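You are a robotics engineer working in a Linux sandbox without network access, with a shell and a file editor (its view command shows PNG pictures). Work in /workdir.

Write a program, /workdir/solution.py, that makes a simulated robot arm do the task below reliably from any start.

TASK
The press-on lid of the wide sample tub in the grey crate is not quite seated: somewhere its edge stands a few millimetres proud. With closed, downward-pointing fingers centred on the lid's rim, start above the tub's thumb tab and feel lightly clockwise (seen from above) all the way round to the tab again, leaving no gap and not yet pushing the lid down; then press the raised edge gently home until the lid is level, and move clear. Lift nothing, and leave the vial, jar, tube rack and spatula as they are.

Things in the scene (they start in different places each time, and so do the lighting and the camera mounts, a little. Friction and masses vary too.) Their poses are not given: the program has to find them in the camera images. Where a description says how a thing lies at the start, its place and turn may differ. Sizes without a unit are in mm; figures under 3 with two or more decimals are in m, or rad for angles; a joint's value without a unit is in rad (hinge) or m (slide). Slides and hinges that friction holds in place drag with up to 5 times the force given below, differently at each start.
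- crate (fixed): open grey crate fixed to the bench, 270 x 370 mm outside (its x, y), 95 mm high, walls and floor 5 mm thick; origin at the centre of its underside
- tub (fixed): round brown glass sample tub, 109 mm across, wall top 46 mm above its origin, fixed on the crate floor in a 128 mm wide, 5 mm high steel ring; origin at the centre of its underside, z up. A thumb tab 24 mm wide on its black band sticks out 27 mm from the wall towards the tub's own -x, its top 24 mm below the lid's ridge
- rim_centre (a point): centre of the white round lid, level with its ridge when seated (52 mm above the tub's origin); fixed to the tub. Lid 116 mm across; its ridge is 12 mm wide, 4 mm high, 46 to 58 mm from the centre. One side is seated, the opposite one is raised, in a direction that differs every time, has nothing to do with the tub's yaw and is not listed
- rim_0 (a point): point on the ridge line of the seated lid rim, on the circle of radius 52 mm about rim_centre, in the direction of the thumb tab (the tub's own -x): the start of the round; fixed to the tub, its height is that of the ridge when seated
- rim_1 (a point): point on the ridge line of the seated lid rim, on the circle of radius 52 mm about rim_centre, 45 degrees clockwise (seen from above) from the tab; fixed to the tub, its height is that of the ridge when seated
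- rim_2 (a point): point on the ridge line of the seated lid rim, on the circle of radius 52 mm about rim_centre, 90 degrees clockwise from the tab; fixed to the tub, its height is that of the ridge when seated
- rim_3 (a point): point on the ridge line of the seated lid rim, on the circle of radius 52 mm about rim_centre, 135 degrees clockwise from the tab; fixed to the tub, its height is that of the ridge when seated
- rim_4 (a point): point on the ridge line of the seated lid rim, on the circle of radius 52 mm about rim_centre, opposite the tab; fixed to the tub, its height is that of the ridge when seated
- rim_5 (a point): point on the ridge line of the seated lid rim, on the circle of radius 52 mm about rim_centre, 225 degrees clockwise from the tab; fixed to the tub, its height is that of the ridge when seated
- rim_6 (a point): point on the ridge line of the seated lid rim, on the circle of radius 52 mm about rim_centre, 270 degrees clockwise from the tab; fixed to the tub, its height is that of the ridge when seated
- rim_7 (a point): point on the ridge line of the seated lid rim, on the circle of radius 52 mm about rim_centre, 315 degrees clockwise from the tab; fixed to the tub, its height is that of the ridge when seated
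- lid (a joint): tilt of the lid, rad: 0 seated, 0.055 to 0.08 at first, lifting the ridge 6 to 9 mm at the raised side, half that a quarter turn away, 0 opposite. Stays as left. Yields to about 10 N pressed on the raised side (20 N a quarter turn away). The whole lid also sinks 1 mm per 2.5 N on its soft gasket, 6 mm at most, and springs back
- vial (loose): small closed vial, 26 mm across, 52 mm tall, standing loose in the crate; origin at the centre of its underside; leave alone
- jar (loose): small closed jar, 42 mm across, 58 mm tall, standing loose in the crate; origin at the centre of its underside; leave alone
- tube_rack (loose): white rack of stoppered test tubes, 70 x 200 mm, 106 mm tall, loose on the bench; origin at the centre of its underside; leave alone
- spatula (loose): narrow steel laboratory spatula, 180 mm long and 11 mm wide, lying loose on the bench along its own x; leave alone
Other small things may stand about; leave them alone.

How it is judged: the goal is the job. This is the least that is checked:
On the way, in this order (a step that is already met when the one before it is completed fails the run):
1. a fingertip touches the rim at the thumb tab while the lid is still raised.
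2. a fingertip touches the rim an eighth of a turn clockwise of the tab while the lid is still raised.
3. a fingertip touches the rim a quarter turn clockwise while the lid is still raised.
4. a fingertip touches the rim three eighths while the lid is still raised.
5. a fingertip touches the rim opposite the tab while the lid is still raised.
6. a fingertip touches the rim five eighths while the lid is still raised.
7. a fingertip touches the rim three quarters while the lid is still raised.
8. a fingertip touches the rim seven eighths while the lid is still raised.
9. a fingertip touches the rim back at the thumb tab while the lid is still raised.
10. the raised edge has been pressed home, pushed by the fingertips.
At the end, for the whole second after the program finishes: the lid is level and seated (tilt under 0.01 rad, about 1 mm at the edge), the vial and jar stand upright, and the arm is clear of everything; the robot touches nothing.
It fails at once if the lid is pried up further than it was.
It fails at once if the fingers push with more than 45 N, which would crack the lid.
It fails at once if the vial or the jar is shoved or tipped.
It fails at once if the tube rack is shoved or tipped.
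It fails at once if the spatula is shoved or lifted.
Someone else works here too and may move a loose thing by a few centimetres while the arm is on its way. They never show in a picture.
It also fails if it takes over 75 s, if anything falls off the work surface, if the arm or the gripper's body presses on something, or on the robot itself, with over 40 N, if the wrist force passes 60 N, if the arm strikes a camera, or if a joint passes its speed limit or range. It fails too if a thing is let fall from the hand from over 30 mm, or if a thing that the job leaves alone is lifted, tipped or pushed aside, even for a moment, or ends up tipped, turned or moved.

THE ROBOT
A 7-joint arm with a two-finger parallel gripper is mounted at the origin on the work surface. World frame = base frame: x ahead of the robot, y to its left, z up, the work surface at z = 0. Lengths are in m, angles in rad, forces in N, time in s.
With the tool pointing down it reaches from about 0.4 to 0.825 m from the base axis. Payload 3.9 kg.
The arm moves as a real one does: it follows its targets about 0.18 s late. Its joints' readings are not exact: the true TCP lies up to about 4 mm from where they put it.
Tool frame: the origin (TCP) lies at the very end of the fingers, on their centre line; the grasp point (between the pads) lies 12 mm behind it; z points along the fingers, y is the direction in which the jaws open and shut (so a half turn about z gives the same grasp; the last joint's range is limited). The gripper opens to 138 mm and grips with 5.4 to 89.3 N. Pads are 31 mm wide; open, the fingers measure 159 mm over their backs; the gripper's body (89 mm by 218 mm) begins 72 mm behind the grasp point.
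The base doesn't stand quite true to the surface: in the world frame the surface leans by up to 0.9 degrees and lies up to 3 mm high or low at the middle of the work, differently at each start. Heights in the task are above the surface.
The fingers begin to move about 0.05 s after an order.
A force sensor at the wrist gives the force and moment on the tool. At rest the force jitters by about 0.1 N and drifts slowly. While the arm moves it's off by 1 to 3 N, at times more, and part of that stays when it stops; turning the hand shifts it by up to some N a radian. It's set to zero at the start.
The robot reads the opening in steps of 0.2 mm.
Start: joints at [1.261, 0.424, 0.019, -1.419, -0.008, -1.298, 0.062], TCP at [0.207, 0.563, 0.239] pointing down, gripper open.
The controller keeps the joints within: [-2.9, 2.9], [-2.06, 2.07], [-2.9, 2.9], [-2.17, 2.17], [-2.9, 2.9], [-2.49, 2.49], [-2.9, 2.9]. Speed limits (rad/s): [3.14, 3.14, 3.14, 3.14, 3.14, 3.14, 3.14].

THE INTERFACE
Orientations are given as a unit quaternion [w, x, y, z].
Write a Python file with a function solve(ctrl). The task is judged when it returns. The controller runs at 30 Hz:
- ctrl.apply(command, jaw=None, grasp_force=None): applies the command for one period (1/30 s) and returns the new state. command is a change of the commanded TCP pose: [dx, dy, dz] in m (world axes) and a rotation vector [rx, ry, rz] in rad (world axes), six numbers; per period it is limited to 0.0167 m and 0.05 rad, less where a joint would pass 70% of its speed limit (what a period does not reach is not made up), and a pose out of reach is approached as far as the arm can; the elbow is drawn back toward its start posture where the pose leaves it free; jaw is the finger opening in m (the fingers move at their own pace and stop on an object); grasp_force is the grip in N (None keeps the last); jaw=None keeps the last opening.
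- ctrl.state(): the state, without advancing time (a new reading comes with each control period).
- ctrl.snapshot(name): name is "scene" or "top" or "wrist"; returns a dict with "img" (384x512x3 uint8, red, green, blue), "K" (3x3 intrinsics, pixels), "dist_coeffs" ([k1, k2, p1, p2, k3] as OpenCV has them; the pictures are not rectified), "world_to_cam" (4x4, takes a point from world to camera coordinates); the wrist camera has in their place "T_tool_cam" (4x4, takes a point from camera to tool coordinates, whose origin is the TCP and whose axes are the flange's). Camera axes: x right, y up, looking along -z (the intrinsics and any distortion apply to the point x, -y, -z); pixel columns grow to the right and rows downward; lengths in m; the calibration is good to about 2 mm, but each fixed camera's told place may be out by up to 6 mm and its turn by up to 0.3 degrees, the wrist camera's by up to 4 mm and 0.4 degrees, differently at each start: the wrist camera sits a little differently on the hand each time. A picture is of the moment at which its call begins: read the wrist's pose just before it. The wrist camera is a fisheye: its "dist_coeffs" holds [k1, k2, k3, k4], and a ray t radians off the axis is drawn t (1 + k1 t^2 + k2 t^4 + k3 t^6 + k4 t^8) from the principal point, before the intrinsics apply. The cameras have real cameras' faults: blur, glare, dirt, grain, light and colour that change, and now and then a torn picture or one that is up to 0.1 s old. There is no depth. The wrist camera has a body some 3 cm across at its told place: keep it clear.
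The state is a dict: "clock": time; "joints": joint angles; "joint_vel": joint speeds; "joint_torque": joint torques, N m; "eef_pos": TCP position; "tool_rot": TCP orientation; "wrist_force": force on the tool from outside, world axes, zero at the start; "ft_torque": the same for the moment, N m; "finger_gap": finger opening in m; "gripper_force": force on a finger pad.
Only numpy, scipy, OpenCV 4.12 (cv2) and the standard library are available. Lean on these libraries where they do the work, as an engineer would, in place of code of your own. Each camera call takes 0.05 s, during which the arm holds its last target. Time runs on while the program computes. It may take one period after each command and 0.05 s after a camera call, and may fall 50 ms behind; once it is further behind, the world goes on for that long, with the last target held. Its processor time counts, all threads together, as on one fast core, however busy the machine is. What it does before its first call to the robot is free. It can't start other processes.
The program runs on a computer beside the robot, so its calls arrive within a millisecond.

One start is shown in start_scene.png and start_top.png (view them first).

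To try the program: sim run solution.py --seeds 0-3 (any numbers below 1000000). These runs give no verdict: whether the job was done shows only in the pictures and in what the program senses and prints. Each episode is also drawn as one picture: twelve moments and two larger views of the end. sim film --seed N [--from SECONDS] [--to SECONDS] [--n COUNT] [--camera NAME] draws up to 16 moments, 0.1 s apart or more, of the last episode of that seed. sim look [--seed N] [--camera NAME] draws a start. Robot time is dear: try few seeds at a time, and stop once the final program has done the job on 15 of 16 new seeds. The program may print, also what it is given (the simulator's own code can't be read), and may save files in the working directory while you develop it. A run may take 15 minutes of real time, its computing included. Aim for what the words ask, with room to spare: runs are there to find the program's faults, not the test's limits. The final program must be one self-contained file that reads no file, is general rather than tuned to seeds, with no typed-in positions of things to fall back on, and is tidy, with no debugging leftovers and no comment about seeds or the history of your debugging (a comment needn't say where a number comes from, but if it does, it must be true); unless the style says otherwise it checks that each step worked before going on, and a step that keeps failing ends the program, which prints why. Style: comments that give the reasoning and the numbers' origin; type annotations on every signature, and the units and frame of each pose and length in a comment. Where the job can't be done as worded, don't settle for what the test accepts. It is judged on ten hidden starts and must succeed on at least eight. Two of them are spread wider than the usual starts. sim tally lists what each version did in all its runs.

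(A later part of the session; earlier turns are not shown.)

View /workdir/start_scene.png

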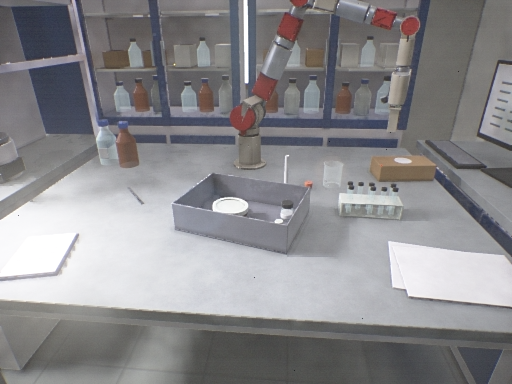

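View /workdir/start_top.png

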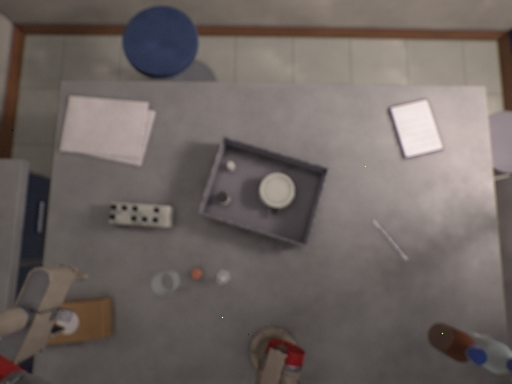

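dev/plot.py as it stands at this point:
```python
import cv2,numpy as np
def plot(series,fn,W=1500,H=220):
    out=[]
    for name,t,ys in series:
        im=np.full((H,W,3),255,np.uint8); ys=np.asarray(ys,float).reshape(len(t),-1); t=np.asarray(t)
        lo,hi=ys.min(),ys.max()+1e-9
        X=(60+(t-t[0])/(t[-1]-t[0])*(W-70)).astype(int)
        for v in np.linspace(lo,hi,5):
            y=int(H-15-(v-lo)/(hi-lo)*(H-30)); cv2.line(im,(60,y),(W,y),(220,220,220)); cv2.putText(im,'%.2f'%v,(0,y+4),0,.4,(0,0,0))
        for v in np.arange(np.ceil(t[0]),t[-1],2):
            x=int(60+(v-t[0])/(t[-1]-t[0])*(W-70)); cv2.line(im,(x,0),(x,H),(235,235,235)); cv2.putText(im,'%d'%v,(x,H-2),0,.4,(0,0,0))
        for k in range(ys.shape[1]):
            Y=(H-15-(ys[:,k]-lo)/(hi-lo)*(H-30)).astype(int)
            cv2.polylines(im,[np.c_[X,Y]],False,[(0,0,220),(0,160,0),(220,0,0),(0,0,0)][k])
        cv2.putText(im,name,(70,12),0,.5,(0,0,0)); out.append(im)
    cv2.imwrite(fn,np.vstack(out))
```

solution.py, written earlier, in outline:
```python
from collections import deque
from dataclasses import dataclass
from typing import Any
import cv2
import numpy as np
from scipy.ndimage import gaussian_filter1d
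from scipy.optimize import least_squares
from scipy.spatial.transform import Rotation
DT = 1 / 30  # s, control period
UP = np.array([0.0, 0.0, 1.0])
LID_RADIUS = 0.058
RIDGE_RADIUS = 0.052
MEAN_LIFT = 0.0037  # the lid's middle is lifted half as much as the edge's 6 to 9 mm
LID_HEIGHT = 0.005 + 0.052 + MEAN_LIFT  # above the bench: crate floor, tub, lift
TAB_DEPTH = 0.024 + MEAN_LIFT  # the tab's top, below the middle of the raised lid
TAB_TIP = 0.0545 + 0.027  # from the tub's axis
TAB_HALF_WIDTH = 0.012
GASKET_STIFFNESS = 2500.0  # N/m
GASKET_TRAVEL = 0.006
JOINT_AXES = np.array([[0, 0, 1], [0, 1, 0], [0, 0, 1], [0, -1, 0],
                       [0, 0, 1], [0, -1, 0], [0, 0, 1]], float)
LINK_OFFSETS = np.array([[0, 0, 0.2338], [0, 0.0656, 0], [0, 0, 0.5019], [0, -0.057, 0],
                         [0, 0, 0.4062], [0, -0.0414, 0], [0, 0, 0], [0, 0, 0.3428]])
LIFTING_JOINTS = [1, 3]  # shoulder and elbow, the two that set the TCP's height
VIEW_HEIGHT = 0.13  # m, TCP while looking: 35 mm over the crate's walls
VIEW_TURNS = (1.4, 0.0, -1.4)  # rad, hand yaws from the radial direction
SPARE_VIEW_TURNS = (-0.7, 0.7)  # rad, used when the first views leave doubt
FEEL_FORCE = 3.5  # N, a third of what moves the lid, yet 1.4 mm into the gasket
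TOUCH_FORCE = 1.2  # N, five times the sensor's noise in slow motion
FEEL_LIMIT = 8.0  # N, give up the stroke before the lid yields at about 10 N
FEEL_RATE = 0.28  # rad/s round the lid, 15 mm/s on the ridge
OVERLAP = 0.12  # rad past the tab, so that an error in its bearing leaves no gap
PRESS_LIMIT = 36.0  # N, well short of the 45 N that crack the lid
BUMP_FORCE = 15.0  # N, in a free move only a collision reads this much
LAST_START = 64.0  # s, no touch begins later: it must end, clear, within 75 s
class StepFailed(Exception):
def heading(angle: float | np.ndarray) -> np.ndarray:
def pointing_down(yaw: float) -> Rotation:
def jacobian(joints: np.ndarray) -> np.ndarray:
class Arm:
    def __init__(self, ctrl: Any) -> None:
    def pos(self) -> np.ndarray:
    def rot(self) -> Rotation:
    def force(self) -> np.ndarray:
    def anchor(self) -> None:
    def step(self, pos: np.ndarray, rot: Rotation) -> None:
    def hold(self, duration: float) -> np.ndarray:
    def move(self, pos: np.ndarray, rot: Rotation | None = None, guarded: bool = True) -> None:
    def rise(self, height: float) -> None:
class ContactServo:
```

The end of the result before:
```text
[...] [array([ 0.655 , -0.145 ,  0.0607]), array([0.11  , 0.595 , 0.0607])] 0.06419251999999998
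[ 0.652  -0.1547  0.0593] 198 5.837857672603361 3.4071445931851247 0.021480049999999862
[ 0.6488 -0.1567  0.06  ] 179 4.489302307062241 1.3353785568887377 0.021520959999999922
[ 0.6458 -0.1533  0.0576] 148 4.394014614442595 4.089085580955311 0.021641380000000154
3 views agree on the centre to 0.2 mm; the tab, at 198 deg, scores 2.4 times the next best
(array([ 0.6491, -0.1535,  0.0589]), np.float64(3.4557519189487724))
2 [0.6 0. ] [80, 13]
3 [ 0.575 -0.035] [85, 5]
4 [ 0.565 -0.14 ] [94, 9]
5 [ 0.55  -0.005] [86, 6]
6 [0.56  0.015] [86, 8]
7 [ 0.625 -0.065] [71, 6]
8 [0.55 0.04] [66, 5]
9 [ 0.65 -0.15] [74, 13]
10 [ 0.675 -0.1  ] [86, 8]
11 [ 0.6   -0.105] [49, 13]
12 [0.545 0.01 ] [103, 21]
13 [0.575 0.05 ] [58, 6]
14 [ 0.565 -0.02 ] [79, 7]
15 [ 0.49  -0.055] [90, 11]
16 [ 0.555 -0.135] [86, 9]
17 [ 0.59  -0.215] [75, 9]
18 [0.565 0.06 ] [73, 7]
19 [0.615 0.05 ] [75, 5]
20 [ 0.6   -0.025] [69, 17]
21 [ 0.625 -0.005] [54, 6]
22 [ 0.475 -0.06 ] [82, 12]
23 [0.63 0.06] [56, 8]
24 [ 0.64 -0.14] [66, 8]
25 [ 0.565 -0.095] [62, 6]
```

```bash
cd /workdir; cat solution.py dev/wrap.py > dev/logged.py; sim run dev/logged.py --seeds 9,0
cat > dev/show.py <<'E'
import pickle,sys,numpy as np
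sys.path.insert(0,'/workdir/dev'); from plot import plot
S=[]
for f in sys.argv[1:]:
    D=pickle.load(open(f,'rb')); L=D['log']; i0=[l[0] for l in L].index('touch_down'); L=L[i0:]
    t=np.array([l[2]['clock'] for l in L]); F=np.array([l[2]['wrist_force'] for l in L]); F=F-F[:8].mean(0); p=np.array([l[2]['eef_pos'] for l in L])
    S.append((f+' F',t,np.clip(F,-6,30)))
    S.append(('z,h',t,np.minimum(np.c_[p[:,2],p[:,2]+np.minimum(F[:,2]/2500,.006)],.075)*1e3))
    e=np.array([(l[2]['eef_pos']-l[3][2]) if l[3] else np.zeros(3) for l in L])*1e3
    sn=np.array([l[3][1][0]*.5+l[3][1][1]*.25 if l[3] else 0 for l in L])
    S.append(('err xyz, sense',t,np.c_[e,sn]))
plot(S,'/workdir/dev/pl.png',W=1800,H=240)
E
python3 dev/show.py dev/r_*.pkl
```

View /workdir/dev/pl.png

```text
seed 9: ran (26.02 s, 0.16 s of it while the program computed)
  peaks (forces smoothed over 0.04 s; joint_speed as a share of its limit): {'wrist_N': 4.11, 'joint_speed': 0.41}
  printed:
    3 views agree on the centre to 0.4 mm; the tab, at 198 deg, scores 5.8 times the next best
    the light touch broke off -1 deg from the tab
    the light touch broke off 3 deg from the tab
    the light touch broke off -0 deg from the tab
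    stopped: the fingers could not keep a light touch on the rim
    /workdir/dev/r_00_598.pkl
seed 0: ran (42.28 s, 0.15 s of it while the program computed)
  peaks (forces smoothed over 0.04 s; joint_speed as a share of its limit): {'wrist_N': 6.4, 'joint_speed': 0.41}
  printed:
    3 views agree on the centre to 0.5 mm; the tab, at 182 deg, scores 3.2 times the next best
    the light touch broke off 1 deg from the tab
    the light touch broke off 224 deg from the tab
    the light touch broke off 216 deg from the tab
    stopped: the fingers could not keep a light touch on the rim
    /workdir/dev/r_01_663.pkl
seed 0 drawn, picture: /workdir/pics/film_5_0.png
seed 9 drawn, picture: /workdir/pics/film_5_9.png
2 run
```

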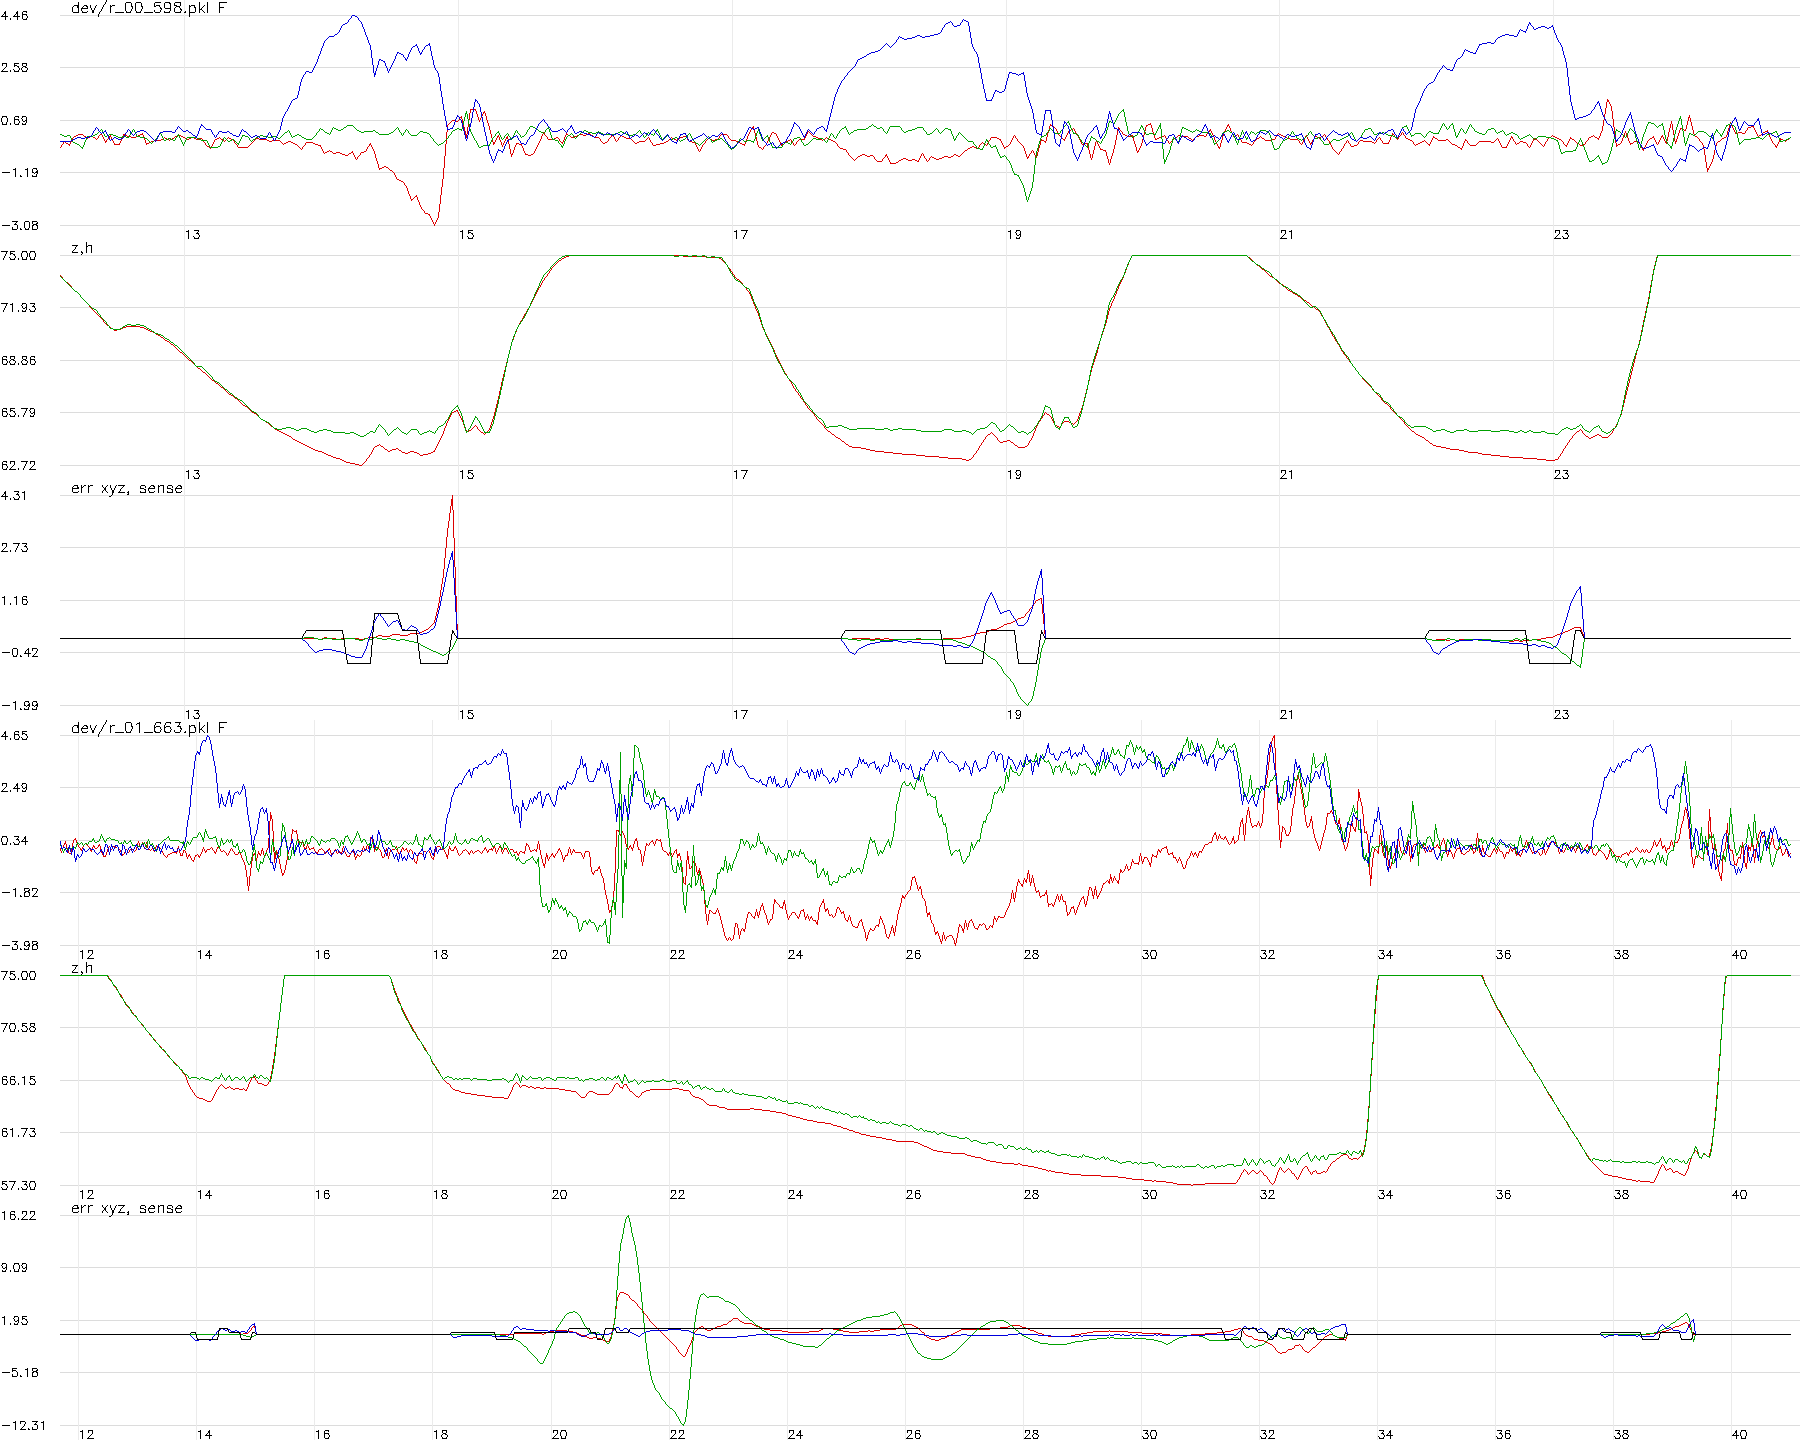

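```bash
cd /workdir; cat > dev/jl.py <<'E'
import pickle,sys,numpy as np
sys.path[:0]=['/workdir/dev','/workdir']; from plot import plot; import solution as Z
from scipy.spatial.transform import Rotation as Rot
def load(f):
    D=pickle.load(open(f,'rb')); L=D['log']; g=lambda k:np.array([l[2][k] for l in L])
    t=g('clock');q=g('joints');tq=g('joint_torque');F=g('wrist_force');C=np.array([l[1] for l in L])
    return L,t,q,tq,F,C,g('eef_pos')
if __name__=='__main__':
    L,t,q,tq,F,C,p=load(sys.argv[1]); m=np.where((t>float(sys.argv[2]))&(t<float(sys.argv[3])))[0]
    qc=np.cumsum([np.linalg.pinv(Z.jacobian(q[i]))@C[i] for i in m],0); dq=q[m]-q[m[0]]
    qf=qc.copy()
    for i in range(1,len(m)): qf[i]=qf[i-1]+.25*(qc[max(i-2,0)]-qf[i-1])
    S=[('F',t[m],F[m]-F[m[0]])]
    kp=[2400,2370,1300,1320,200,200,30]
    for j in range(7): S.append(('J%d cmd, q, tau/kp, filt'%(j+1),t[m],np.c_[qc[:,j],dq[:,j],(tq[m,j]-tq[m[0],j])/kp[j],qf[:,j]]*1e3))
    plot(S,'/workdir/dev/pl.png',W=1800,H=210)
    np.set_printoptions(precision=2,suppress=True,linewidth=200)
    if len(sys.argv)>4:
        j=int(sys.argv[4])
        for k,i in enumerate(m): print('%.2f cmd %.2f q %.2f tq %.2f F %.1f'%(t[i],qc[k,j]*1e3,dq[k,j]*1e3,tq[i,j],F[i,2]-F[m[0],2]))
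E
python3 dev/jl.py dev/r_00_598.pkl 22.4 23.5 1;python3 dev/jl.py dev/r_01_663.pkl 17.7 23.5
```

View /workdir/dev/pl.png

```text
22.43 cmd 0.02 q 0.00 tq -21.24 F 0.0
22.46 cmd 0.04 q 0.05 tq -21.18 F 0.3
22.49 cmd 0.04 q 0.06 tq -21.14 F 0.4
22.52 cmd 0.04 q 0.10 tq -21.11 F 0.4
22.56 cmd 0.05 q 0.14 tq -21.08 F 0.4
22.59 cmd 0.06 q 0.16 tq -21.05 F 0.5
22.62 cmd 0.07 q 0.19 tq -21.01 F 0.7
22.66 cmd 0.07 q 0.21 tq -20.99 F 0.7
22.69 cmd -0.01 q 0.26 tq -20.97 F 0.7
22.73 cmd -0.02 q 0.25 tq -20.97 F 0.6
22.76 cmd -0.05 q 0.24 tq -20.92 F 0.9
22.79 cmd -0.14 q 0.26 tq -20.94 F 0.8
22.82 cmd -10.07 q 0.26 tq -22.97 F 1.1
22.86 cmd -10.19 q 0.23 tq -31.03 F 0.9
22.89 cmd -10.29 q 0.27 tq -36.95 F 1.0
22.93 cmd -10.40 q 0.21 tq -41.35 F 1.0
22.96 cmd -10.54 q 0.23 tq -45.04 F 0.9
22.99 cmd -10.68 q 0.20 tq -46.09 F 1.0
23.02 cmd -10.84 q -0.14 tq -46.98 F 0.5
23.06 cmd -10.99 q -0.86 tq -46.71 F 0.3
23.09 cmd -11.19 q -1.79 tq -46.58 F -0.3
23.12 cmd -11.36 q -2.67 tq -47.18 F -1.6
23.16 cmd -1.60 q -3.45 tq -47.30 F -2.4
23.19 cmd -1.66 q -3.94 tq -45.26 F -2.3
23.23 cmd -2.02 q -3.65 tq -41.88 F -2.3
23.26 cmd -3.06 q -3.49 tq -40.55 F -2.2
23.29 cmd -4.68 q -3.75 tq -40.85 F -2.0
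23.32 cmd -6.72 q -3.85 tq -42.55 F -1.7
23.36 cmd -8.98 q -3.61 tq -45.53 F -2.2
23.39 cmd -11.24 q -3.57 tq -49.64 F -2.5
23.43 cmd -13.28 q -3.99 tq -48.95 F -2.6
23.46 cmd -14.90 q -4.88 tq -49.30 F -3.1
23.49 cmd -15.93 q -6.05 tq -49.66 F -2.9
```

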